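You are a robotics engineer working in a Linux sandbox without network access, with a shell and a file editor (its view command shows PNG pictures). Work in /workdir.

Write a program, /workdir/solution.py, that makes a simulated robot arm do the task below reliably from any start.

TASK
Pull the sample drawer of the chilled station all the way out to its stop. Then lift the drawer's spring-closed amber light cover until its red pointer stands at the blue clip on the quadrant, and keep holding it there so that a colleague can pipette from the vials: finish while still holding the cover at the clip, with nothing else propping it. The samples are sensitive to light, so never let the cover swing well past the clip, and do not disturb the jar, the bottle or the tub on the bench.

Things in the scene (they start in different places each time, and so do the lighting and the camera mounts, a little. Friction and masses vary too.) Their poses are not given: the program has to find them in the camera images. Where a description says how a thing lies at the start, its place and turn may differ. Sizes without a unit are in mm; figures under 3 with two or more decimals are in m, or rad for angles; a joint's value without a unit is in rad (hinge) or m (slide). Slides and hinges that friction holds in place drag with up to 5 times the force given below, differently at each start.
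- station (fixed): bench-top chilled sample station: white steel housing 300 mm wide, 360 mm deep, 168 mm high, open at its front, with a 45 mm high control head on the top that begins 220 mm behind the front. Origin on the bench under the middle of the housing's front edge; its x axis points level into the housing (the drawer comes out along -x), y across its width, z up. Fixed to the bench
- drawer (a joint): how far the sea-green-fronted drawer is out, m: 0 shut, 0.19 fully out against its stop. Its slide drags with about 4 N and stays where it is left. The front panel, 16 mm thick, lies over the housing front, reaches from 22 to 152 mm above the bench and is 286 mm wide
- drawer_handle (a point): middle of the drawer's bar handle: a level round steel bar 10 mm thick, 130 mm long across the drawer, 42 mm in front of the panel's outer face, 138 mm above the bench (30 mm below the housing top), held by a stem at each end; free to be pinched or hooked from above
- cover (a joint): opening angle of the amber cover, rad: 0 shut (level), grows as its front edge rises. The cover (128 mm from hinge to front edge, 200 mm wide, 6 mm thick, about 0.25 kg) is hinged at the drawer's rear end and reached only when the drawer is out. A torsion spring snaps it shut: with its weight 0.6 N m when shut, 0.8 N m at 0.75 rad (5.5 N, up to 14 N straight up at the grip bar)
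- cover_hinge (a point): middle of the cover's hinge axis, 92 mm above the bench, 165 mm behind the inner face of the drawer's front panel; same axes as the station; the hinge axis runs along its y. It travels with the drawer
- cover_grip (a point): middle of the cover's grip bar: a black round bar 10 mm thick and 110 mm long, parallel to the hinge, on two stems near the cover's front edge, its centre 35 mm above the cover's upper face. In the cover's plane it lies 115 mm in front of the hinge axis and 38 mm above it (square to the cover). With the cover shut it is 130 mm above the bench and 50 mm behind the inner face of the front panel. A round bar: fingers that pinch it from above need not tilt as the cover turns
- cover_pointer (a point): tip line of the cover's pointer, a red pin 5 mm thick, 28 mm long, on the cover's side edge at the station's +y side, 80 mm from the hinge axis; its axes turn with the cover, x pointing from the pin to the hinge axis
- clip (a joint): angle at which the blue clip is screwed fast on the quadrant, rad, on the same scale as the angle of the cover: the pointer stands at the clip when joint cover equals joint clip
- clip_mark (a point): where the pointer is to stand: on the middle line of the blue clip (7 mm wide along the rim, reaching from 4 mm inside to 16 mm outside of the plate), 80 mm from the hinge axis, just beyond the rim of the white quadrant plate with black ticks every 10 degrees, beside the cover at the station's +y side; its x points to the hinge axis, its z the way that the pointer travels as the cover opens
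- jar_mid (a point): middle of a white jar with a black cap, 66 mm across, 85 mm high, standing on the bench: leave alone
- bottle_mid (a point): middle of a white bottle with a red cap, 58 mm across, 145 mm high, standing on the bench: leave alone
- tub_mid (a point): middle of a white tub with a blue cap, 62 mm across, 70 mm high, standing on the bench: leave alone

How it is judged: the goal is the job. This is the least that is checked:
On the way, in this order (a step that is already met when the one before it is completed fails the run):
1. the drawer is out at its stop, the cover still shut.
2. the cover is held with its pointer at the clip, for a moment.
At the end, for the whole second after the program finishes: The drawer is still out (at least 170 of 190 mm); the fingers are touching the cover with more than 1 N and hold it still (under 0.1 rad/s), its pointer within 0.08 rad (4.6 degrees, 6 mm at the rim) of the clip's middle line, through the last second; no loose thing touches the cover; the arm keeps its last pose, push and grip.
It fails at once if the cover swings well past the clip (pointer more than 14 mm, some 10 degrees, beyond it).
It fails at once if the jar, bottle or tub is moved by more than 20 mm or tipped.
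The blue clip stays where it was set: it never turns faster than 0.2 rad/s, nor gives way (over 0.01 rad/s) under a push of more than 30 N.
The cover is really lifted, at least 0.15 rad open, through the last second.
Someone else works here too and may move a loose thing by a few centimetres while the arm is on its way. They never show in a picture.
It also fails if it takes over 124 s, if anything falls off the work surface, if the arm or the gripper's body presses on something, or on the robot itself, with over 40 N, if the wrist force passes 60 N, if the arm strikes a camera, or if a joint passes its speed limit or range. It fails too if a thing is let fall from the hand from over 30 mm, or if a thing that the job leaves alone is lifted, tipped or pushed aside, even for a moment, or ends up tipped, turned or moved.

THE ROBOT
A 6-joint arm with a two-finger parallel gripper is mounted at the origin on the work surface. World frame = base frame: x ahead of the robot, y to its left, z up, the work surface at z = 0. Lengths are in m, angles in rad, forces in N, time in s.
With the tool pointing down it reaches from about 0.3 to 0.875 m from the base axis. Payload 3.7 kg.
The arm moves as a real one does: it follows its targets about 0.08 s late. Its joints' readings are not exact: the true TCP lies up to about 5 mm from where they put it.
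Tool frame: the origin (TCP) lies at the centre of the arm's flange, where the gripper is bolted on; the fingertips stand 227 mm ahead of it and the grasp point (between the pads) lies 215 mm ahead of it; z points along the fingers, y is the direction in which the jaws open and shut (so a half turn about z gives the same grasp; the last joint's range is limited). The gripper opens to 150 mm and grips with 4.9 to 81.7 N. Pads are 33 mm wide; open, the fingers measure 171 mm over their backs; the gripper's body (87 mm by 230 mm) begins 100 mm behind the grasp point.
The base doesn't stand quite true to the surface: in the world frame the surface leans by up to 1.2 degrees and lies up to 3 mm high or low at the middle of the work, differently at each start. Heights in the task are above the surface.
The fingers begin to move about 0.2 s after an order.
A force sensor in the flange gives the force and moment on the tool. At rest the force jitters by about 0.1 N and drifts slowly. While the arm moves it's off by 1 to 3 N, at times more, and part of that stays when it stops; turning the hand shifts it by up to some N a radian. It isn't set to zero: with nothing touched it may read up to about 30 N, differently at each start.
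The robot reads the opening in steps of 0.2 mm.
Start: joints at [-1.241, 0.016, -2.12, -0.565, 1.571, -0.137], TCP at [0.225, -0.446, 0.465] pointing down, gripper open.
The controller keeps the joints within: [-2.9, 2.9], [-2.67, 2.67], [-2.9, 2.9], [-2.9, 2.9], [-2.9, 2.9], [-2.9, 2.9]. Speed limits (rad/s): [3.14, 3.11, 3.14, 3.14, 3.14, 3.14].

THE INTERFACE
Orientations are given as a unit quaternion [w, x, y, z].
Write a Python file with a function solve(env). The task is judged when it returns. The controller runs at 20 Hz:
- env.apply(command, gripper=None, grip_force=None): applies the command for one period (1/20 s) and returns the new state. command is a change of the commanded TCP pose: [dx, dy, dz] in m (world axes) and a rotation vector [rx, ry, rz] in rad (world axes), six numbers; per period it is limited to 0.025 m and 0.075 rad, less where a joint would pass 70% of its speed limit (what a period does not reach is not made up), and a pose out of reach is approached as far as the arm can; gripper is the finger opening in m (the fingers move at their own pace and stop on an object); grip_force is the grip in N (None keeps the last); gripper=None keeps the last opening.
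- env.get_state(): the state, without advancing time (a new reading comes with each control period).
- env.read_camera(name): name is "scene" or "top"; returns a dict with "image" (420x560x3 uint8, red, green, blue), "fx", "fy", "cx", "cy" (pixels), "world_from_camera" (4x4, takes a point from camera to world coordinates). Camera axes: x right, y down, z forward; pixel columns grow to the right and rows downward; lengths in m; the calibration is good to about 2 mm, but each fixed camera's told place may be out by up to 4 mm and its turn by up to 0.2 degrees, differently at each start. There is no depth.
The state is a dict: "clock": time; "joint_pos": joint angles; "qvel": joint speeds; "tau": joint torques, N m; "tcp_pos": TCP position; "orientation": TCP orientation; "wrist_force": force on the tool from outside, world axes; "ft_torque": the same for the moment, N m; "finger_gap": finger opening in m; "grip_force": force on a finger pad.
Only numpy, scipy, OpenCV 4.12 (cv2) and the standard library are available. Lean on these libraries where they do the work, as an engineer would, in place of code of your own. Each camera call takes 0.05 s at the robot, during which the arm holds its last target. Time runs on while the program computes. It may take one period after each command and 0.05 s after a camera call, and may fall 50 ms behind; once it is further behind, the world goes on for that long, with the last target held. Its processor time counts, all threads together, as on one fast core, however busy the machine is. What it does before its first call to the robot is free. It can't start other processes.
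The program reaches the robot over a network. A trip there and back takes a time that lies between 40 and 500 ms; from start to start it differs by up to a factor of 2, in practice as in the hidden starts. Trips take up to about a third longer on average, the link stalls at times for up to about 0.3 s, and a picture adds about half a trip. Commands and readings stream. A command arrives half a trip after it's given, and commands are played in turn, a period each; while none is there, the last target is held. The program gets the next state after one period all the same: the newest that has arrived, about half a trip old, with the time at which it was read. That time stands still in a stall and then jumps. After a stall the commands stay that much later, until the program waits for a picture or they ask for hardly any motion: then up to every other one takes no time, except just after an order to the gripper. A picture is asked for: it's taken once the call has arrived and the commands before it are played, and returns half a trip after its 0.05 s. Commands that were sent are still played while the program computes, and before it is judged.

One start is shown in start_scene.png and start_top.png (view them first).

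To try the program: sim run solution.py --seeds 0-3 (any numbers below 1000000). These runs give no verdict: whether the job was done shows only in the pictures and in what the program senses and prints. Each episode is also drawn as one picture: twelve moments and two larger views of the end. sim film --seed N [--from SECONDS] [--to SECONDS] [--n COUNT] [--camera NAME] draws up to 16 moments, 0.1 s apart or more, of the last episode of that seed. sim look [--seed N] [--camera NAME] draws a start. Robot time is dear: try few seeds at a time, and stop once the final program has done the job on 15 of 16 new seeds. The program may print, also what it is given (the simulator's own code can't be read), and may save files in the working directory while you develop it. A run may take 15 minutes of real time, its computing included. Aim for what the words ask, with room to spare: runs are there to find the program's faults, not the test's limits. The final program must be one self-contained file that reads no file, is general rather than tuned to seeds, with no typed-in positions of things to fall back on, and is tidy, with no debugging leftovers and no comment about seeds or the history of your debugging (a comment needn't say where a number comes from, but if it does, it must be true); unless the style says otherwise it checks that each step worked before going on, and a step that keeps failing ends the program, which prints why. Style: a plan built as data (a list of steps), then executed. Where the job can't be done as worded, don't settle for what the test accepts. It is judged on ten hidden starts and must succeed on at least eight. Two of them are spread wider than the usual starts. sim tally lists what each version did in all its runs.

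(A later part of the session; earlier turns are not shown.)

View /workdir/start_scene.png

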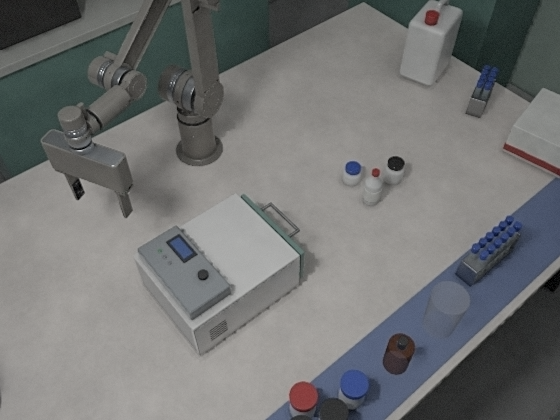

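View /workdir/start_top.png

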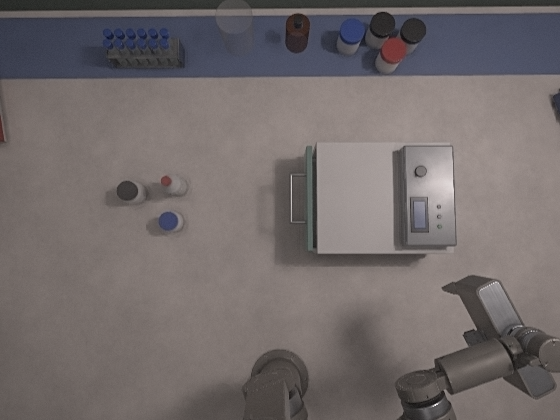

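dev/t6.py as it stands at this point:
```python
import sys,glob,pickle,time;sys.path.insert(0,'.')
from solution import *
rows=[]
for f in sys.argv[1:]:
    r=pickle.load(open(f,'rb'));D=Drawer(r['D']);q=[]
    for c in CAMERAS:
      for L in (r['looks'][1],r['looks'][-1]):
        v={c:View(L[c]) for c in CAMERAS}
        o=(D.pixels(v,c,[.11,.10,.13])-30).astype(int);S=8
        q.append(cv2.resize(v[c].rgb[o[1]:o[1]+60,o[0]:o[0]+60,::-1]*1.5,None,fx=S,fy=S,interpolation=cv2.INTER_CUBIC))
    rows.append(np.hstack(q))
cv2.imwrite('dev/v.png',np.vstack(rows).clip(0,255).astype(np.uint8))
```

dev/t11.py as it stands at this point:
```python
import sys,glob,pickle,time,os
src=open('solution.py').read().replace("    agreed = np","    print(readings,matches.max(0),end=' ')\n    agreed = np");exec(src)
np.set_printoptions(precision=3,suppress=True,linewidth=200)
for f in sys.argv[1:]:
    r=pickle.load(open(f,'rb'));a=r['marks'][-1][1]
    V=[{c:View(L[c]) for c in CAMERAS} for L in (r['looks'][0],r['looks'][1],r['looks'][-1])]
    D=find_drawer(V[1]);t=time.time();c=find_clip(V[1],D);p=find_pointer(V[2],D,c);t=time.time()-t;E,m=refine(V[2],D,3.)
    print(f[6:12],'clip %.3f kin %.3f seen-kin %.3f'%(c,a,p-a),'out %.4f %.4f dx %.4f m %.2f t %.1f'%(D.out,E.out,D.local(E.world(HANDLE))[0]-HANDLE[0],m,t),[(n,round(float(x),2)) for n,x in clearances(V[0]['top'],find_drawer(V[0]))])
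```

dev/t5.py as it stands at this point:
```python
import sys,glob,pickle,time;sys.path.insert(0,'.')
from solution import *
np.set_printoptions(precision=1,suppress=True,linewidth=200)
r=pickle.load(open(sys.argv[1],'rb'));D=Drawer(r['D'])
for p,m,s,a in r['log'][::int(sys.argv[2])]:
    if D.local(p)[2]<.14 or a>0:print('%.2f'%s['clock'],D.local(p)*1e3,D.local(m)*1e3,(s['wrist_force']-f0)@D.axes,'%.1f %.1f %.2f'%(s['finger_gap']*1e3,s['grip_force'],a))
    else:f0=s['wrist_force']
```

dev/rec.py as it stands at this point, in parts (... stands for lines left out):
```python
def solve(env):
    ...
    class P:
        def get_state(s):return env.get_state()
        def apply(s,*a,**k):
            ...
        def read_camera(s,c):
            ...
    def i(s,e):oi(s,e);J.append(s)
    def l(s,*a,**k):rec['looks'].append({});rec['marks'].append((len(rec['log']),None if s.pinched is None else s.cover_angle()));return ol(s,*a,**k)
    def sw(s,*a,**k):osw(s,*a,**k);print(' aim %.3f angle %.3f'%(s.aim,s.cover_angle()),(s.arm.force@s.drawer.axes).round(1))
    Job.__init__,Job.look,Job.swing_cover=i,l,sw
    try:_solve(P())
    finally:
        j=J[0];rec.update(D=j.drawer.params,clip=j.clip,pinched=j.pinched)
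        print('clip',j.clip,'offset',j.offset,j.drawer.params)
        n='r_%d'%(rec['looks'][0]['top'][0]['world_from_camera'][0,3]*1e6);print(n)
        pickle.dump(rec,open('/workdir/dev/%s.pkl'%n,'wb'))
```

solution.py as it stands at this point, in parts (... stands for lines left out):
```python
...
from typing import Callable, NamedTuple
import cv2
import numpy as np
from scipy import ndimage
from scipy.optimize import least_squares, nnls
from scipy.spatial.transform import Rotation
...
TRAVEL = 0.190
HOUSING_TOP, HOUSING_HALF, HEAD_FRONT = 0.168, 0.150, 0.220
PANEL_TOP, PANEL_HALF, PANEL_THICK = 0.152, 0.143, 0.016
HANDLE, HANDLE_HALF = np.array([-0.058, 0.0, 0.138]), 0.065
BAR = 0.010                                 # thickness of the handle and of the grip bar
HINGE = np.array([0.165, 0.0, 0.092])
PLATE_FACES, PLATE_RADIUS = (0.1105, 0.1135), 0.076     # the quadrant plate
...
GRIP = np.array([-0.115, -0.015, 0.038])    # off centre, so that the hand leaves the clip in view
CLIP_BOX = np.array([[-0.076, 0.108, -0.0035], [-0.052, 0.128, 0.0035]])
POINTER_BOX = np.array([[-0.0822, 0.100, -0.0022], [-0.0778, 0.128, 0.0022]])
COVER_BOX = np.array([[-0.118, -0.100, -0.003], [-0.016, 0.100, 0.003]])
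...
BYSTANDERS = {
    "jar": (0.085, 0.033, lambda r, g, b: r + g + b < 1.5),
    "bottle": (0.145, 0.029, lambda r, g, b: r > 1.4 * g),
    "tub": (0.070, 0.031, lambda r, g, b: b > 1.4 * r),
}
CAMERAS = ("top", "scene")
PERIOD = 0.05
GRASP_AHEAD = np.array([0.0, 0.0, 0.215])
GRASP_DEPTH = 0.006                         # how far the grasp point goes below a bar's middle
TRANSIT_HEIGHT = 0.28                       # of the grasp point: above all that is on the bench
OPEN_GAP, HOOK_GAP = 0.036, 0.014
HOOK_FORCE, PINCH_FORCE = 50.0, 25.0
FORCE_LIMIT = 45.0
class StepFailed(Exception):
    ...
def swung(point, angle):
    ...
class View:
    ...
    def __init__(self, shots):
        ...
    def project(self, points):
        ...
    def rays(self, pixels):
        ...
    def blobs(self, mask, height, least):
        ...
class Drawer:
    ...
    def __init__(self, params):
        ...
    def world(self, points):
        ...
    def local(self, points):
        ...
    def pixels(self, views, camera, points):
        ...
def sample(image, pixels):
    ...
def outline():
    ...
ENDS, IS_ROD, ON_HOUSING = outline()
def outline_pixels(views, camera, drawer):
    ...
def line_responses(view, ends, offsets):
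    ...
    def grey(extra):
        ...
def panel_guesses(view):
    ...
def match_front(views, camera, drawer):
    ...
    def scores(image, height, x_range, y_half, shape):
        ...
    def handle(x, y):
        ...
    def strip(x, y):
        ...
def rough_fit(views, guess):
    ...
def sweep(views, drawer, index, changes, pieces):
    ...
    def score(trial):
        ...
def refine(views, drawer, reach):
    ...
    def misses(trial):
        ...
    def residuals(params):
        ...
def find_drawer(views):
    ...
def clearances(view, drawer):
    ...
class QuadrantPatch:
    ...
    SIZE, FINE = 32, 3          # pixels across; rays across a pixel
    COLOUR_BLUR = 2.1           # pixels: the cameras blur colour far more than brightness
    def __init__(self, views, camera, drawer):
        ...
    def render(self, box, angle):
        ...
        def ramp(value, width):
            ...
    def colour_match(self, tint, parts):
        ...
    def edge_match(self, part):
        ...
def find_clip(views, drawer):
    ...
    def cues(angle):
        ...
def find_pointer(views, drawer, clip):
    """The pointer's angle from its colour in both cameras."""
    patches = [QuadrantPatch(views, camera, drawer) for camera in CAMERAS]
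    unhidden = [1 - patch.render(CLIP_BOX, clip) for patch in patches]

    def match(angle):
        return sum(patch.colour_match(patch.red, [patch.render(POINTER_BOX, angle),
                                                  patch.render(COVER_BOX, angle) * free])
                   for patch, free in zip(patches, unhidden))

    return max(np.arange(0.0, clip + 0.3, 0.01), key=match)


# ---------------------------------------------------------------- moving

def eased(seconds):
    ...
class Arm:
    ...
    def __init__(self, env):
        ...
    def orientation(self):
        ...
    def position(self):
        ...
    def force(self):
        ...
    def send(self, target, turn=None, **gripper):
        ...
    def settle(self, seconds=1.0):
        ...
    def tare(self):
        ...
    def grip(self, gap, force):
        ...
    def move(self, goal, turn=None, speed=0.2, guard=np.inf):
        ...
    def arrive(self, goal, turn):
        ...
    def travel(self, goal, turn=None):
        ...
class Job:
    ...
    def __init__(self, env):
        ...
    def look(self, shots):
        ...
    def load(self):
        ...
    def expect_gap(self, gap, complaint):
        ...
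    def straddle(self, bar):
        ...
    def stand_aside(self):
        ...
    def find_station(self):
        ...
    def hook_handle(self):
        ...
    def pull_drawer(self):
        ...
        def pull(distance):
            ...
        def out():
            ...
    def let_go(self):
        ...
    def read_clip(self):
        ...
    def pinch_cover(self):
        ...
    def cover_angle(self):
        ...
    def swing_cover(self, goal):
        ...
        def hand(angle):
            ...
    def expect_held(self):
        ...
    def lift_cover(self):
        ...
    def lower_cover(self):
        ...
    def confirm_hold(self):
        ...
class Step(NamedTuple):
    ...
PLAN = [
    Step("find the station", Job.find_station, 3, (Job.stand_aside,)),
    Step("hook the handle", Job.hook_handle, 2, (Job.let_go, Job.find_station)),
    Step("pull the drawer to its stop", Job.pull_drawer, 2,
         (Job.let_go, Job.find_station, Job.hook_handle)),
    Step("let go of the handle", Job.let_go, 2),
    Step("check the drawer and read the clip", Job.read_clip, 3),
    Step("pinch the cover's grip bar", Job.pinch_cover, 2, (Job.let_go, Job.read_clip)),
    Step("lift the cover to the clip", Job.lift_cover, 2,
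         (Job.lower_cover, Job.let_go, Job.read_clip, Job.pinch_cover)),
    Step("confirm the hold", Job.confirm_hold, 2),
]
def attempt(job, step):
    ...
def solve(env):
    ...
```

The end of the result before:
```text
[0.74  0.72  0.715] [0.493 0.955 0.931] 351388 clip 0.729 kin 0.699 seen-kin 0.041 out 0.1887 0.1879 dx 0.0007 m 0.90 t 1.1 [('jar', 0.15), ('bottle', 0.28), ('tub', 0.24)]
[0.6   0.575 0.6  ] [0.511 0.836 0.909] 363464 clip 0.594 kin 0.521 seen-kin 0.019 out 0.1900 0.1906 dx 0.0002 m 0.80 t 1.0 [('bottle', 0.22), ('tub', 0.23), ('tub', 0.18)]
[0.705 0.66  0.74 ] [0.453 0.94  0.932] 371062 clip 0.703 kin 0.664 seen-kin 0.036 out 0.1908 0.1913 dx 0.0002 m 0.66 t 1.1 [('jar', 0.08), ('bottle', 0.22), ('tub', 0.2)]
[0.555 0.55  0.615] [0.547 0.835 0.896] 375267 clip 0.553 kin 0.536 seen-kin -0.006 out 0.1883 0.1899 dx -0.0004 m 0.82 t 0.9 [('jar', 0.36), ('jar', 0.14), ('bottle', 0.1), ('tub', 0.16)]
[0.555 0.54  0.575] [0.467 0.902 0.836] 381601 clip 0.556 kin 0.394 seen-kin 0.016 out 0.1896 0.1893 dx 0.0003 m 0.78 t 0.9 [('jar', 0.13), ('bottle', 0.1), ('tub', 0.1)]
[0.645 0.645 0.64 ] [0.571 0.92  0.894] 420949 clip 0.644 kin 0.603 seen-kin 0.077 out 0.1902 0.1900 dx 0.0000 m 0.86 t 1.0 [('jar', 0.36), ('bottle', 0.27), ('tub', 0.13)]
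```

```bash
cd /workdir; cat > dev/t12.py <<'E'
import sys,glob,pickle,time,os
exec(open('solution.py').read())
np.set_printoptions(precision=3,suppress=True,linewidth=200)
O=[]
for f in sys.argv[1:]:
    r=pickle.load(open(f,'rb'));a=r['marks'][-1][1]
    V=[{c:View(L[c]) for c in CAMERAS} for L in (r['looks'][1],r['looks'][-1])]
    D=Drawer(r['D']);cl=find_clip(V[0],D);A=np.arange(0,cl+.3,.01);M=[]
    for c in CAMERAS:
        p=QuadrantPatch(V[1],c,D);p0=QuadrantPatch(V[0],c,D);k=p.render(CLIP_BOX,cl);z=[-p.render(b,0)*(1-k) for b in(POINTER_BOX,COVER_BOX)];m=[]
        for x in A:
            b=[p.render(POINTER_BOX,x),p.render(COVER_BOX,x)*(1-k)]
            bf=[b[0],p.render(COVER_BOX,cl)*(1-k)]
            m.append([p.colour_match(p.red,b),p.colour_match(p.red,b+[k,-k]),p.colour_match(p.red,bf+[k,-k]),p.colour_match(p.red-p0.red,b+z)])
        M.append(m)
    M=np.array(M);o=np.r_[A[M[0].argmax(0)],A[M[1].argmax(0)],A[M.sum(0).argmax(0)]]-a;O.append(o);print(o,M.max(1)[:,1])
print(np.mean(O,0));print(np.std(O,0))
E
OMP_NUM_THREADS=1 python3 dev/t12.py dev/r_*.pkl
```

```text
[ 0.051  0.051  0.041  0.041 -0.009 -0.009  0.001  0.011  0.041  0.051  0.031  0.031] [0.93  0.787]
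[ 0.019  0.019  0.019  0.019  0.079  0.079  0.079 -0.021  0.019  0.039  0.029  0.009] [0.789 0.756]
[ 0.036  0.026  0.026  0.036  0.016  0.026 -0.014  0.056  0.036  0.026  0.026  0.046] [0.697 0.76 ]
[-0.016 -0.016 -0.016 -0.006  0.024  0.024  0.004 -0.016 -0.006 -0.006 -0.016 -0.006] [0.904 0.817]
[-0.014  0.026 -0.014 -0.094  0.076  0.086  0.046  0.006  0.016  0.056 -0.004 -0.004] [0.553 0.783]
[ 0.077  0.087  0.017  0.067  0.017  0.027 -0.023  0.037  0.077  0.077  0.017  0.067] [0.909 0.773]
[0.026 0.032 0.012 0.011 0.034 0.039 0.016 0.012 0.031 0.041 0.014 0.024]
[0.033 0.031 0.021 0.052 0.033 0.033 0.036 0.027 0.026 0.026 0.018 0.027]
```

```bash
cd /workdir; python3 - <<'E'
s=open('solution.py').read()
i=s.index('    unhidden = ');j=s.index('    return max(np.arange(0.0, clip')
s=s[:i]+'''    clips = [patch.render(CLIP_BOX, clip) for patch in patches]
    backdrops = [[patch.render(COVER_BOX, clip), part, -part] for patch, part in zip(patches, clips)]

    def match(angle):
        return sum(patch.colour_match(patch.red, [patch.render(POINTER_BOX, angle)] + backdrop)
                   for patch, backdrop in zip(patches, backdrops))

'''+s[j:]
open('solution.py','w').write(s)
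E
cat solution.py dev/rec.py > dev/exp2.py; sim run dev/exp2.py --seeds 8-11;  python3 dev/t6.py $(ls -t dev/r_*.pkl|head -4);  OMP_NUM_THREADS=1 python3 dev/t11.py $(ls -t dev/r_*.pkl|head -4)
cat solution.py > dev/exp3.py; cat >> dev/exp3.py <<'E'
def solve(env):
    import pickle
    L={c:[env.read_camera(c)] for c in CAMERAS};v={c:View(L[c]) for c in CAMERAS}
    n='s_%d'%(v['top'].eye[0]*1e6);pickle.dump(L,open('/workdir/dev/%s.pkl'%n,'wb'))
    D=find_drawer(v);print('##',n,' '.join('%.3f'%x for x in D.params),refine(v,D,1.5)[1],[(n,round(float(x),2)) for n,x in clearances(v['top'],D)])
E
sim run dev/exp3.py --seeds 20-49 | grep -v -e peaks -e printed -e drawn | paste - -
```

View /workdir/dev/v.png

```text
seed 8: ran (62.07 s, 0.87 s of it while the program computed)
  peaks (forces smoothed over 0.04 s; joint_speed as a share of its limit): {'wrist_N': 23.44, 'joint_speed': 0.23}
  printed:
     aim 0.412 angle 0.396 [  0.3   8.8 -11.3]
     aim 0.507 angle 0.487 [ -0.3   7.5 -11.3]
    drawer 190 mm out, clip at 0.492 rad, cover at 0.487 rad by the arm and 0.45 rad by the cameras
    done: holding the cover at the clip
    clip 0.49166666666666686 offset [-0.0059 -0.     -0.    ] [ 0.4783  0.0771 -0.0049 -1.3992  0.0002  0.0001  0.1873  0.2614  0.5844  0.6056  0.8099]
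    r_405681
seed 9: ran (42.3 s, 0.89 s of it while the program computed)
  peaks (forces smoothed over 0.04 s; joint_speed as a share of its limit): {'wrist_N': 26.46, 'joint_speed': 0.24}
  printed:
    check the drawer and read the clip, try 1 of 3: the drawer is seen 177 mm out
    check the drawer and read the clip, try 2 of 3: the drawer is seen 177 mm out
    check the drawer and read the clip, try 3 of 3: the drawer is seen 177 mm out
    stopped: could not check the drawer and read the clip
    clip None offset [0. 0. 0.] [ 0.4713 -0.0411 -0.0026 -1.4078 -0.0012 -0.0053  0.1774  0.2993 -0.7904 -0.4315 -1.3458]
    r_391153
seed 10: ran (59.93 s, 0.82 s of it while the program computed)
  peaks (forces smoothed over 0.04 s; joint_speed as a share of its limit): {'wrist_N': 20.68, 'joint_speed': 0.2}
  printed:
     aim 0.406 angle 0.382 [ -0.    9.  -10.4]
     aim 0.506 angle 0.476 [ -1.4   8.2 -10.1]
     aim 0.517 angle 0.484 [ -1.2   8.  -10.5]
    drawer 189 mm out, clip at 0.486 rad, cover at 0.484 rad by the arm and 0.50 rad by the cameras
    done: holding the cover at the clip
    clip 0.4862500000000002 offset [ 0.0002 -0.     -0.    ] [ 0.5546 -0.0733 -0.0002 -1.7854  0.0143 -0.0064  0.1881  0.7601  0.9991  1.165  -0.0455]
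    r_418999
seed 11: ran (62.28 s, 1.25 s of it while the program computed)
  peaks (forces smoothed over 0.04 s; joint_speed as a share of its limit): {'wrist_N': 23.55, 'joint_speed': 0.25}
  printed:
     aim 0.629 angle 0.592 [ -0.8   7.3 -13.3]
     aim 0.729 angle 0.684 [ -2.9   6.7 -12.2]
     aim 0.753 angle 0.705 [ -2.8   6.5 -13.3]
    drawer 189 mm out, clip at 0.709 rad, cover at 0.705 rad by the arm and 0.68 rad by the cameras
    done: holding the cover at the clip
    clip 0.7087500000000002 offset [-0.0063 -0.     -0.    ] [ 0.4723  0.0323 -0.0032 -1.855   0.0062  0.0079  0.1874 -0.2471 -0.1842 -0.2338 -0.3701]
    r_362926
seed 8 drawn, picture: /workdir/pics/film_16_8.png
seed 9 drawn, picture: /workdir/pics/film_16_9.png
seed 10 drawn, picture: /workdir/pics/film_16_10.png
seed 11 drawn, picture: /workdir/pics/film_16_11.png
4 run
[0.69  0.7   0.755] [0.378 0.929 0.969] 362926 clip 0.709 kin 0.705 seen-kin -0.025 out 0.1874 0.1894 dx -0.0024 m 0.74 t 0.7 [('jar', 0.28), ('jar', 0.13), ('bottle', 0.26), ('tub', 0.32)]
[0.505 0.465 0.59 ] [0.428 0.714 0.782] 405681 clip 0.492 kin 0.487 seen-kin -0.037 out 0.1873 0.1899 dx -0.0035 m 0.60 t 0.6 [('jar', 0.07), ('jar', 0.18), ('bottle', 0.11), ('tub', 0.19)]
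[0.5   0.475 0.47 ] [0.532 0.794 0.949] 418999 clip 0.486 kin 0.484 seen-kin 0.016 out 0.1881 0.1888 dx 0.0002 m 0.86 t 0.6 [('jar', 0.35), ('bottle', 0.38), ('tub', 0.22)]
[0.735 0.725 0.735] [0.486 0.799 0.916] seed 20: ran (2.8 s, 0.33 s of it while the program computed)	    ## s_381968 0.520 -0.184 0.000 -1.557 -0.007 0.017 0.011 0.377 -0.024 0.439 0.489 0.8 [('jar', 0.14), ('jar', 0.37), ('bottle', 0.35), ('tub', 0.31)]
seed 21: ran (2.84 s, 0.28 s of it while the program computed)	    ## s_419265 0.529 -0.072 -0.002 -1.819 -0.005 -0.008 0.018 -0.041 -0.765 -0.585 -0.946 0.96 [('jar', 0.26), ('tub', 0.4), ('tub', 0.37), ('tub', 0.14)]
seed 22: ran (3.03 s, 0.22 s of it while the program computed)	    ## s_380828 0.434 -0.236 -0.003 -1.480 0.006 -0.005 0.012 0.759 -0.364 0.180 -1.438 0.8 [('bottle', 0.26), ('tub', 0.21)]
seed 23: ran (3.26 s, 0.29 s of it while the program computed)	    ## s_378843 0.545 -0.196 -0.001 -1.805 0.000 0.009 0.019 1.670 -0.616 0.780 -1.423 0.92 [('jar', 0.36), ('bottle', 0.33), ('tub', 0.19)]
seed 24: ran (2.74 s, 0.32 s of it while the program computed)	    ## s_371957 0.473 -0.202 -0.011 -1.566 0.021 0.013 0.015 -0.603 -0.314 -0.817 0.434 0.9 [('bottle', 0.14), ('tub', 0.17)]
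seed 25: ran (3.29 s, 0.34 s of it while the program computed)	    ## s_392638 0.492 -0.274 -0.003 -1.653 0.006 -0.014 -0.000 0.021 -0.017 -0.126 -0.375 0.8 [('bottle', 0.29), ('tub', 0.4)]
seed 26: ran (2.99 s, 0.29 s of it while the program computed)	    ## s_407434 0.535 -0.169 -0.006 -1.449 0.005 0.002 0.024 1.052 0.570 0.850 -0.398 0.94 [('jar', 0.24), ('bottle', 0.27), ('tub', 0.7), ('tub', 0.8), ('tub', 0.15)]
seed 27: ran (3.28 s, 0.29 s of it while the program computed)	    ## s_358595 0.561 -0.172 -0.003 -1.674 0.007 0.009 0.028 0.919 -0.085 0.624 -0.607 0.86 [('jar', 0.3), ('jar', 0.15), ('bottle', 0.22), ('tub', 0.32)]
seed 28: ran (2.68 s, 0.23 s of it while the program computed)	    ## s_383557 0.511 -0.084 -0.000 -1.848 -0.007 0.004 0.001 0.899 0.404 0.957 -0.193 0.78 [('jar', 0.06), ('bottle', 0.23), ('tub', 0.15)]
seed 29: ran (3.36 s, 0.4 s of it while the program computed)	    ## s_398877 0.452 -0.070 -0.005 -1.713 0.001 0.002 0.002 0.180 0.223 0.249 -0.081 0.8 [('bottle', 0.11), ('tub', 0.07)]
seed 30: ran (3.21 s, 0.25 s of it while the program computed)	    ## s_361586 0.476 -0.200 -0.006 -1.514 0.005 0.007 0.022 0.594 -0.258 0.311 -0.721 0.84 [('jar', 0.19), ('jar', 0.33), ('bottle', 0.17), ('tub', 0.27)]
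seed 31: ran (3.26 s, 0.28 s of it while the program computed)	    ## s_350175 0.565 -0.192 -0.001 -1.592 0.002 0.019 0.019 0.025 -1.685 -1.192 -0.683 0.88 [('jar', 0.14), ('jar', 0.13), ('bottle', 0.24), ('tub', 0.14)]
seed 32: ran (2.56 s, 0.11 s of it while the program computed)	    ## s_378796 0.471 -0.139 -0.004 -1.678 0.006 0.004 0.020 -0.755 -1.146 -1.467 -0.410 0.86 [('jar', 0.12)]
seed 33: ran (3.04 s, 0.35 s of it while the program computed)	    ## s_414823 0.478 -0.173 -0.001 -1.720 -0.006 -0.007 0.017 0.294 0.090 0.328 -0.168 0.86 [('jar', 0.11), ('bottle', 0.35), ('tub', 0.22)]
seed 34: ran (2.83 s, 0.23 s of it while the program computed)	    ## s_383347 0.521 0.026 -0.006 -1.475 0.014 -0.003 0.014 0.407 -0.088 0.216 -0.672 0.78 [('bottle', 0.18), ('tub', 0.09)]
seed 35: ran (3.32 s, 0.29 s of it while the program computed)	    ## s_395404 0.577 -0.064 -0.003 -1.309 0.015 0.008 0.002 -0.819 -0.098 -0.426 0.734 0.74 [('jar', 0.18), ('bottle', 0.02), ('tub', 0.27)]
seed 36: ran (3.15 s, 0.19 s of it while the program computed)	    ## s_409925 0.420 -0.137 -0.001 -1.628 0.002 -0.013 0.020 0.983 0.495 1.137 -0.813 0.84 [('jar', 0.24), ('bottle', 0.23), ('tub', 0.83), ('tub', 0.21)]
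seed 37: ran (3.27 s, 0.46 s of it while the program computed)	    ## s_376298 0.479 -0.141 -0.005 -1.449 0.003 0.000 0.007 0.722 -0.128 0.668 -0.759 0.92 [('jar', 0.49), ('jar', 0.05), ('bottle', 0.1), ('tub', 0.21)]
seed 38: ran (3.22 s, 0.23 s of it while the program computed)	    ## s_358147 0.554 -0.096 -0.004 -1.495 0.002 0.007 0.027 -0.792 -1.282 -1.593 -0.416 0.9 [('jar', 0.21), ('bottle', 0.09), ('tub', 0.18)]
seed 39: ran (3.05 s, 0.46 s of it while the program computed)	    ## s_364047 0.525 -0.090 -0.006 -1.685 0.023 0.011 0.018 0.945 0.529 1.240 -0.003 0.92 [('jar', 0.23), ('bottle', 0.13), ('tub', 0.14)]
seed 40: ran (3.31 s, 0.28 s of it while the program computed)	    ## s_401539 0.529 -0.132 -0.003 -1.836 -0.001 -0.008 0.019 1.738 0.785 1.874 -0.585 0.82 [('bottle', 0.14), ('tub', 0.21)]
seed 41: stopped at 1.75 s: the program stopped with an error, or used up its computing time (1.75 s)	    Traceback (most recent call last):
      File "/workdir/dev/exp3.py", line 648, in solve	        D=find_drawer(v);print('##',n,' '.join('%.3f'%x for x in D.params),refine(v,D,1.5)[1],[(n,round(float(x),2)) for n,x in clearances(v['top'],D)])
      File "/workdir/dev/exp3.py", line 242, in find_drawer	        raise StepFailed("no green drawer front is in sight")
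    program.StepFailed: no green drawer front is in sight	seed 42: ran (3.25 s, 0.29 s of it while the program computed)
    ## s_375871 0.538 -0.177 -0.001 -1.453 0.017 -0.002 0.002 -0.175 0.279 -0.043 -0.112 0.74 [('bottle', 0.32), ('tub', 0.25)]	seed 43: ran (2.77 s, 0.28 s of it while the program computed)
    ## s_391780 0.463 -0.152 -0.001 -1.365 -0.004 0.012 0.017 1.143 -0.201 0.817 -1.010 0.96 [('jar', 0.19), ('jar', 0.31), ('bottle', 0.31), ('tub', 0.2)]	seed 44: ran (2.96 s, 0.37 s of it while the program computed)
    ## s_379827 0.445 -0.044 -0.005 -1.289 0.011 0.009 0.003 0.344 0.260 0.497 -0.035 0.8 [('bottle', 0.0), ('tub', 0.14)]	seed 45: ran (3.13 s, 0.17 s of it while the program computed)
    ## s_381928 0.466 -0.057 0.001 -1.385 -0.006 0.004 0.014 0.377 -1.102 -0.397 -1.310 0.86 [('jar', 0.1), ('bottle', 0.19), ('tub', 0.09)]	seed 46: ran (2.77 s, 0.38 s of it while the program computed)
    ## s_384123 0.618 -0.042 -0.004 -1.501 -0.007 0.005 0.028 0.722 -0.542 0.542 -0.683 0.9 [('jar', 0.17), ('bottle', 0.01), ('tub', 0.22)]	seed 47: ran (2.99 s, 0.28 s of it while the program computed)
    ## s_402943 0.598 -0.067 -0.007 -1.809 -0.006 0.004 0.029 -0.661 -1.150 -1.398 -0.128 0.86 [('bottle', 0.19), ('tub', 0.37), ('tub', 0.19)]	seed 48: ran (2.68 s, 0.29 s of it while the program computed)
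    ## s_384861 0.503 -0.002 -0.006 -1.458 -0.002 0.002 0.018 0.285 -0.465 -0.171 -0.950 0.88 [('jar', 0.3), ('bottle', 0.05), ('tub', 0.15)]	seed 49: ran (3.54 s, 0.47 s of it while the program computed)
    ## s_379328 0.540 -0.017 -0.003 -1.499 0.009 0.003 0.020 0.655 -0.178 0.233 -0.676 0.94 [('bottle', 0.13), ('tub', 0.18)]	30 run
Traceback (most recent call last):
  File "/workdir/dev/t11.py", line 8, in <module>
    print(f[6:12],'clip %.3f kin %.3f seen-kin %.3f'%(c,a,p-a),'out %.4f %.4f dx %.4f m %.2f t %.1f'%(D.out,E.out,D.local(E.world(HANDLE))[0]-HANDLE[0],m,t),[(n,round(float(x),2)) for n,x in clearances(V[0]['top'],find_drawer(V[0]))])
                                                          ~^~
TypeError: unsupported operand type(s) for -: 'float' and 'NoneType'
```

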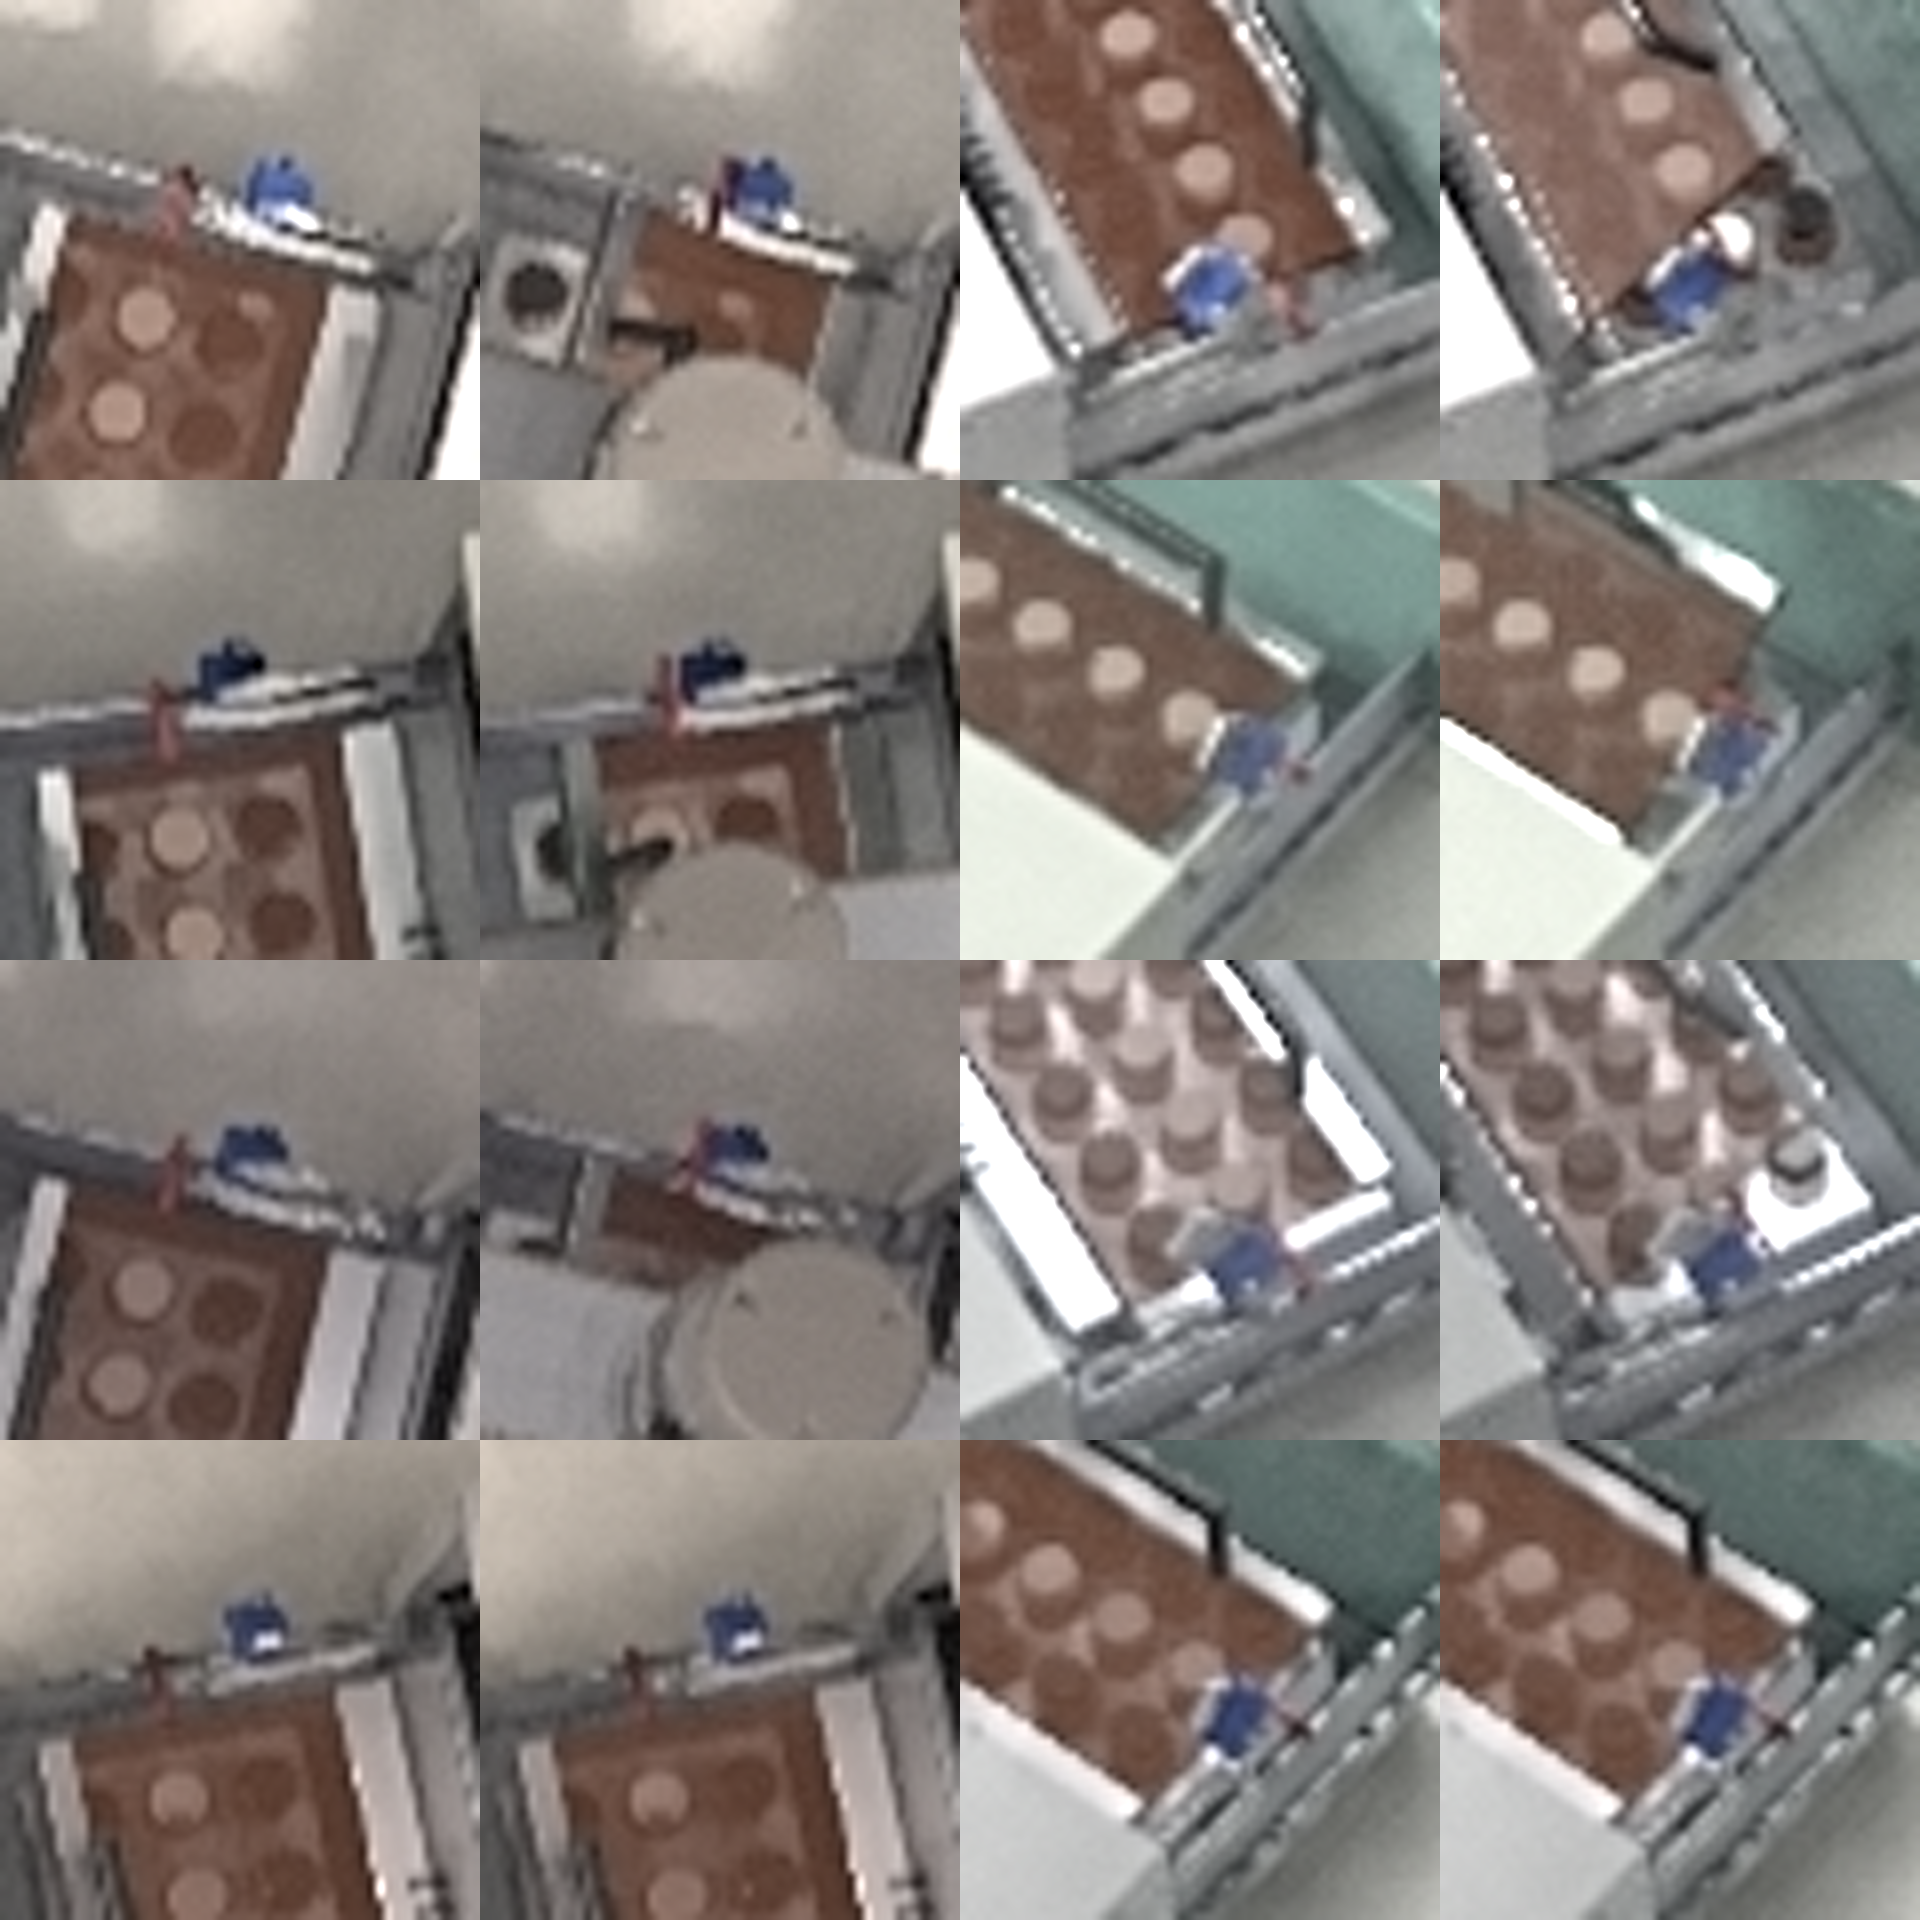

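```bash
cd /workdir; for f in 391153 405681; do echo $f; python3 dev/t5.py dev/r_$f.pkl 5 | awk '$1>11 && $1<47' | awk 'NR<10 || NR>36'; done; python3 - <<'E'
import pickle;exec(open('solution.py').read())
q=[]
for n in (379827,384123,395404):
    q.append(pickle.load(open(f'dev/s_{n}.pkl','rb'))['top'][0]['image'])
import glob
for f in glob.glob('dev/s_*.pkl'):
    L=pickle.load(open(f,'rb'));v=View(L['top'])
    if not list(panel_guesses(v)):print(f);q+=[L['top'][0]['image'],np.dstack([(v.green*2000).clip(0,255).astype(np.uint8)]*3)]
r=pickle.load(open('dev/r_391153.pkl','rb'));v={c:View(r['looks'][1][c]) for c in CAMERAS};im=v['top'].rgb.astype(np.uint8)
for p in outline_pixels(v,'top',Drawer(r['D'])).reshape(-1,2).round().astype(int):im[p[1],p[0]]=(255,0,0)
q.append(im);q=[cv2.resize(x[60:340,130:450,::-1],None,fx=2,fy=2) for x in q]
cv2.imwrite('dev/v.png',np.vstack([np.hstack(q[:3]),np.hstack(q[3:])]))
E
```

View /workdir/dev/v.png

```text
391153
11.21 [110.   -0.9 130.4] [110.3  -0.5 131. ] [-0.1  0.1  0.4] 35.9 0.0 0.00
11.44 [110.   -0.9 130.4] [110.3  -0.5 131. ] [-0.  -0.   0.9] 35.9 0.0 0.00
11.68 [110.   -0.9 130.4] [110.3  -0.5 131. ] [-0.2 -0.   0.7] 35.9 0.0 0.00
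11.93 [110.   -0.9 130.4] [110.3  -0.5 131. ] [-1.6  1.8 -1.8] 9.9 11.3 0.00
12.12 [110.   -0.9 130.4] [109.8  -0.4 130.9] [-0.3  1.6 -0.2] 9.9 10.0 0.00
12.45 [110.   -0.9 130.4] [109.8  -0.4 130.9] [-0.2  1.5 -0.1] 9.9 10.0 0.00
12.69 [110.   -0.9 130.4] [109.8  -0.4 130.9] [ 0.1  1.6 -0. ] 9.9 10.0 0.00
12.92 [110.   -0.9 130.4] [109.8  -0.4 130.9] [ 0.   1.6 -0. ] 9.9 10.0 0.00
13.17 [110.   -0.9 130.4] [109.8  -0.4 130.9] [ 1.   2.1 -0.4] 9.4 50.0 0.00
20.18 [-55.5  -1.3 130.6] [-51.7  -2.4 130.1] [ 8.7 -2.7 -3.2] 14.2 4.3 0.00
20.40 [-56.2  -1.4 130.5] [-52.3  -2.4 130.1] [ 8.6 -3.4 -2.7] 14.2 4.3 0.00
20.71 [-57.   -1.4 130.5] [-53.2  -2.5 130.1] [ 8.8 -3.1 -2.4] 14.2 4.3 0.00
20.86 [-57.7  -1.4 130.5] [-53.7  -2.5 130.1] [ 8.8 -3.1 -2.1] 14.2 4.3 0.00
21.18 [-58.5  -1.5 130.4] [-54.5  -2.5 130. ] [ 8.9 -3.2 -2.7] 14.2 4.3 0.00
21.40 [-59.2  -1.5 130.4] [-55.2  -2.5 130. ] [ 8.8 -3.  -2.2] 14.2 4.3 0.00
21.63 [-60.   -1.5 130.4] [-55.8  -2.5 130. ] [ 8.5 -3.  -2.4] 14.2 4.3 0.00
21.95 [-60.7  -1.6 130.4] [-56.7  -2.5 130. ] [ 8.3 -2.9 -2.6] 14.2 4.3 0.00
22.21 [-61.5  -1.6 130.3] [-57.5  -2.5 130. ] [ 8.3 -2.9 -2.1] 14.2 4.3 0.00
22.45 [-62.2  -1.6 130.3] [-58.1  -2.5 130. ] [ 8.2 -2.4 -2.2] 14.2 4.3 0.00
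22.69 [-63.   -1.6 130.3] [-59.   -2.5 130. ] [ 8.7 -2.2 -2.1] 14.2 4.3 0.00
22.93 [-63.7  -1.7 130.3] [-59.6  -2.5 130. ] [ 8.6 -3.  -2.1] 14.2 4.3 0.00
23.20 [-64.5  -1.7 130.3] [-60.4  -2.5 130. ] [ 9.  -3.  -1.9] 14.2 4.3 0.00
23.44 [-65.2  -1.7 130.2] [-61.1  -2.5 130. ] [ 9.6 -2.1 -3.1] 14.2 5.0 0.00
23.69 [-66.   -1.8 130.2] [-61.2  -2.6 130. ] [13.3  0.4 -6.5] 14.2 6.5 0.00
23.95 [-64.1  -2.1 130.1] [-61.2  -2.6 130.1] [ 16.3   3.2 -10.5] 14.2 8.2 0.00
24.18 [-61.2  -2.6 130.1] [-61.2  -2.6 130.1] [ 19.5   5.7 -14.2] 14.2 9.6 0.00
24.44 [-61.2  -2.6 130.1] [-61.2  -2.6 130.1] [ 14.3   5.  -11.1] 14.2 7.2 0.00
24.65 [-61.2  -2.6 130.1] [-61.1  -2.6 130.1] [ 3.7  0.7 -2. ] 14.0 1.7 0.00
24.93 [-61.2  -2.6 130.1] [-61.4  -2.4 130.3] [-0.2 -0.3  0.4] 21.2 0.0 0.00
25.21 [-61.2  -2.6 130.1] [-61.7  -2.1 130.7] [-0.5 -0.2  0.3] 35.9 0.0 0.00
25.45 [-61.2  -2.6 130.1] [-61.4  -2.1 130.7] [-0.4 -0.3  0.5] 35.9 0.0 0.00
25.66 [-61.2  -2.6 130.1] [-61.4  -2.1 130.7] [-0.  -0.2  0.2] 35.9 0.0 0.00
405681
11.02 [104.4  -0.1 131.8] [104.4   0.  133.2] [0.6 1.2 0.7] 35.9 0.0 0.00
11.27 [104.4  -0.1 131.8] [104.4   0.  132.9] [0.4 1.1 0.1] 35.9 0.0 0.00
11.48 [104.4  -0.1 131.8] [104.4   0.1 132.1] [0.7 0.9 0. ] 35.9 0.0 0.00
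11.76 [104.4  -0.1 131.8] [104.3   0.1 132.1] [0.7 1.  0. ] 35.9 0.0 0.00
11.99 [104.4  -0.1 131.8] [104.4   0.1 132.1] [ 0.8  0.8 -0.1] 35.9 0.0 0.00
12.26 [104.4  -0.1 131.8] [104.4   0.1 132.1] [0.9 1.1 0.4] 35.9 0.0 0.00
12.52 [104.4  -0.1 131.8] [104.3   0.1 132.1] [0.8 0.9 0.3] 35.9 0.0 0.00
12.76 [104.4  -0.1 131.8] [104.3   0.1 132.1] [0.8 1.1 0.3] 34.7 0.0 0.00
12.98 [104.4  -0.1 131.8] [102.    0.3 131.7] [-7.5  2.2  1.7] 9.7 10.1 0.00
19.97 [-51.2  -0.5 131.8] [-35.1  -1.  131.8] [13.2  4.4 -9.5] 14.2 6.0 0.00
20.23 [-52.   -0.4 131.7] [-41.2  -1.1 131.8] [ 13.4   6.1 -10.8] 14.2 6.0 0.00
20.42 [-52.8  -0.4 131.6] [-44.2  -1.1 131.8] [ 13.7   5.5 -10.7] 14.2 6.0 0.00
20.70 [-53.5  -0.3 131.5] [-47.8  -1.1 131.8] [13.   3.7 -8.4] 14.2 5.9 0.00
21.02 [-54.3  -0.3 131.4] [-48.6  -1.1 131.8] [13.3  1.6 -5.1] 14.2 6.0 0.00
21.23 [-55.   -0.3 131.4] [-49.3  -1.  131.7] [13.3  0.3 -3.1] 14.2 6.0 0.00
21.42 [-55.8  -0.3 131.4] [-49.9  -1.  131.7] [13.3 -0.5 -2.2] 14.2 6.0 0.00
21.70 [-56.5  -0.3 131.3] [-50.8  -1.  131.7] [13.3 -1.9 -0.4] 14.2 6.0 0.00
22.01 [-57.3  -0.4 131.3] [-51.5  -1.  131.7] [13.7 -2.1  0.9] 14.2 6.0 0.00
22.27 [-58.   -0.4 131.3] [-52.1  -1.  131.7] [13.4 -3.   1.3] 14.2 6.0 0.00
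22.52 [-58.8  -0.4 131.4] [-53.2  -1.  131.7] [13.2 -2.1  1. ] 14.2 6.0 0.00
22.70 [-59.5  -0.5 131.4] [-53.8  -1.  131.7] [13.4 -2.   0.6] 14.2 6.0 0.00
23.02 [-60.3  -0.5 131.4] [-54.5  -1.  131.7] [13.4 -1.8  0.6] 14.2 6.0 0.00
23.27 [-61.   -0.5 131.4] [-55.4  -1.1 131.7] [13.3 -1.   0.3] 14.2 6.0 0.00
23.49 [-61.8  -0.5 131.4] [-56.1  -1.1 131.7] [13.3 -0.9 -0.5] 14.2 6.0 0.00
23.72 [-62.5  -0.6 131.4] [-56.8  -1.1 131.7] [13.3 -1.  -0.9] 14.2 6.0 0.00
23.98 [-63.3  -0.6 131.4] [-57.6  -1.1 131.7] [13.5 -0.8 -0.9] 14.2 6.0 0.00
24.23 [-64.   -0.6 131.4] [-58.3  -1.1 131.7] [13.6 -0.5 -1.2] 14.2 6.0 0.00
24.50 [-64.8  -0.6 131.3] [-58.9  -1.1 131.7] [13.3 -0.4 -1.2] 14.2 6.0 0.00
24.75 [-65.5  -0.6 131.3] [-59.9  -1.1 131.7] [13.5 -0.3 -1.1] 14.2 6.0 0.00
24.98 [-66.3  -0.6 131.3] [-60.6  -1.1 131.7] [13.3  0.1 -0.8] 14.2 6.0 0.00
25.26 [-67.   -0.7 131.3] [-61.4  -1.1 131.7] [13.2  0.1 -0.4] 14.2 6.0 0.00
25.51 [-67.8  -0.7 131.3] [-62.1  -1.1 131.7] [12.8 -0.5 -0.7] 14.2 6.0 0.00
25.74 [-68.5  -0.7 131.3] [-62.8  -1.1 131.7] [13.3 -0.8 -0.6] 14.2 6.0 0.00
26.01 [-69.3  -0.7 131.3] [-63.6  -1.1 131.7] [13.5 -0.8 -0.3] 14.2 6.0 0.00
26.23 [-70.   -0.7 131.3] [-64.   -1.1 131.7] [13.3 -0.9 -0.4] 14.2 6.0 0.00
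26.51 [-70.8  -0.7 131.3] [-65.2  -1.1 131.7] [13.1 -0.2 -0.2] 14.2 6.0 0.00
26.77 [-71.5  -0.7 131.3] [-65.8  -1.1 131.7] [14.3 -0.9 -0.9] 14.2 6.6 0.00
26.98 [-72.3  -0.8 131.3] [-65.9  -1.1 131.7] [16.2 -0.8 -0.7] 14.2 7.5 0.00
27.27 [-71.9  -0.8 131.3] [-65.9  -1.1 131.7] [18.9 -1.1 -0.4] 14.2 9.0 0.00
27.50 [-66.7  -1.1 131.6] [-66.   -1.1 131.7] [21.3 -1.2 -0.6] 14.2 10.1 0.00
27.73 [-65.9  -1.1 131.7] [-66.   -1.1 131.7] [23.7 -1.5 -0.6] 14.3 11.3 0.00
27.93 [-65.9  -1.1 131.7] [-66.   -1.1 131.6] [24.3 -1.6 -0.2] 14.3 11.6 0.00
28.24 [-65.9  -1.1 131.7] [-65.8  -1.1 131.7] [ 4.8 -3.   1.5] 14.0 1.7 0.00
28.49 [-65.9  -1.1 131.7] [-65.8  -1.1 131.7] [ 0.9  0.5 -0.2] 17.9 0.0 0.00
28.72 [-65.9  -1.1 131.7] [-66.7  -1.2 131.8] [0.9 0.7 0.2] 35.8 0.0 0.00
28.98 [-65.9  -1.1 131.7] [-66.4  -1.  131.8] [0.8 0.6 0. ] 35.9 0.0 0.00
29.25 [-65.9  -1.1 136.6] [-66.3  -1.  131.9] [1.2 0.4 0.2] 35.9 0.0 0.00
42.65 [ 44.1 -15.  138.5] [ 44.  -14.8 151.3] [0.2 0.  0.2] 35.9 0.0 0.00
42.92 [ 44.1 -15.  134.2] [ 44.1 -14.8 146.4] [-0.6  0.1 -0.7] 35.9 0.0 0.00
43.17 [ 44.1 -15.  130.5] [ 44.1 -14.8 141.6] [-0.3 -0.3  0.6] 35.9 0.0 0.00
43.41 [ 44.1 -15.  127.5] [ 44.1 -14.8 137.8] [-0.1 -0.6 -0.2] 35.9 0.0 0.00
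43.64 [ 44.1 -15.  125.3] [ 44.1 -14.8 133.1] [-0.5 -0.7  0.1] 35.9 0.0 0.00
43.92 [ 44.1 -15.  124.2] [ 44.1 -14.8 129.4] [-0.1 -0.4  0.3] 35.9 0.0 0.00
44.11 [ 44.1 -15.  124. ] [ 44.1 -14.8 127.4] [-0.6 -0.1  0.4] 35.9 0.0 0.00
44.41 [ 44.1 -15.  124. ] [ 44.1 -14.8 125.1] [-1.1  0.  -0.3] 35.9 0.0 0.00
44.67 [ 44.1 -15.  124. ] [ 44.1 -14.9 124.2] [-0.6 -0.3  0.1] 35.9 0.0 0.00
44.92 [ 44.1 -15.  124. ] [ 44.1 -14.8 124.2] [-0.7  0.1 -0.1] 35.9 0.0 0.00
45.14 [ 44.1 -15.  124. ] [ 44.1 -14.8 124.2] [-0.6 -0.  -0.2] 35.9 0.0 0.00
45.42 [ 44.1 -15.  124. ] [ 44.1 -14.8 124.2] [-0.6 -0.1 -0.2] 35.9 0.0 0.00
45.67 [ 44.1 -15.  124. ] [ 44.1 -14.8 124.2] [-0.6  0.1 -0.1] 35.9 0.0 0.00
45.92 [ 44.1 -15.  124. ] [ 44.1 -14.8 124.2] [-0.7  0.  -0. ] 35.9 0.0 0.00
46.15 [ 44.1 -15.  124. ] [ 44.1 -14.8 124.2] [-0.8 -0.  -0. ] 30.1 0.0 0.00
46.42 [ 44.1 -15.  124. ] [ 43.8 -14.8 124.2] [-1.4  0.3  0.1] 9.6 25.0 0.00
46.66 [ 44.1 -15.  124. ] [ 43.8 -14.8 124.2] [-1.1  0.2  0.1] 9.6 25.0 0.00
46.88 [ 44. -15. 124.] [ 43.8 -14.8 124.2] [-1.4  0.2  0.3] 9.6 25.0 0.00
dev/s_359735.pkl
```

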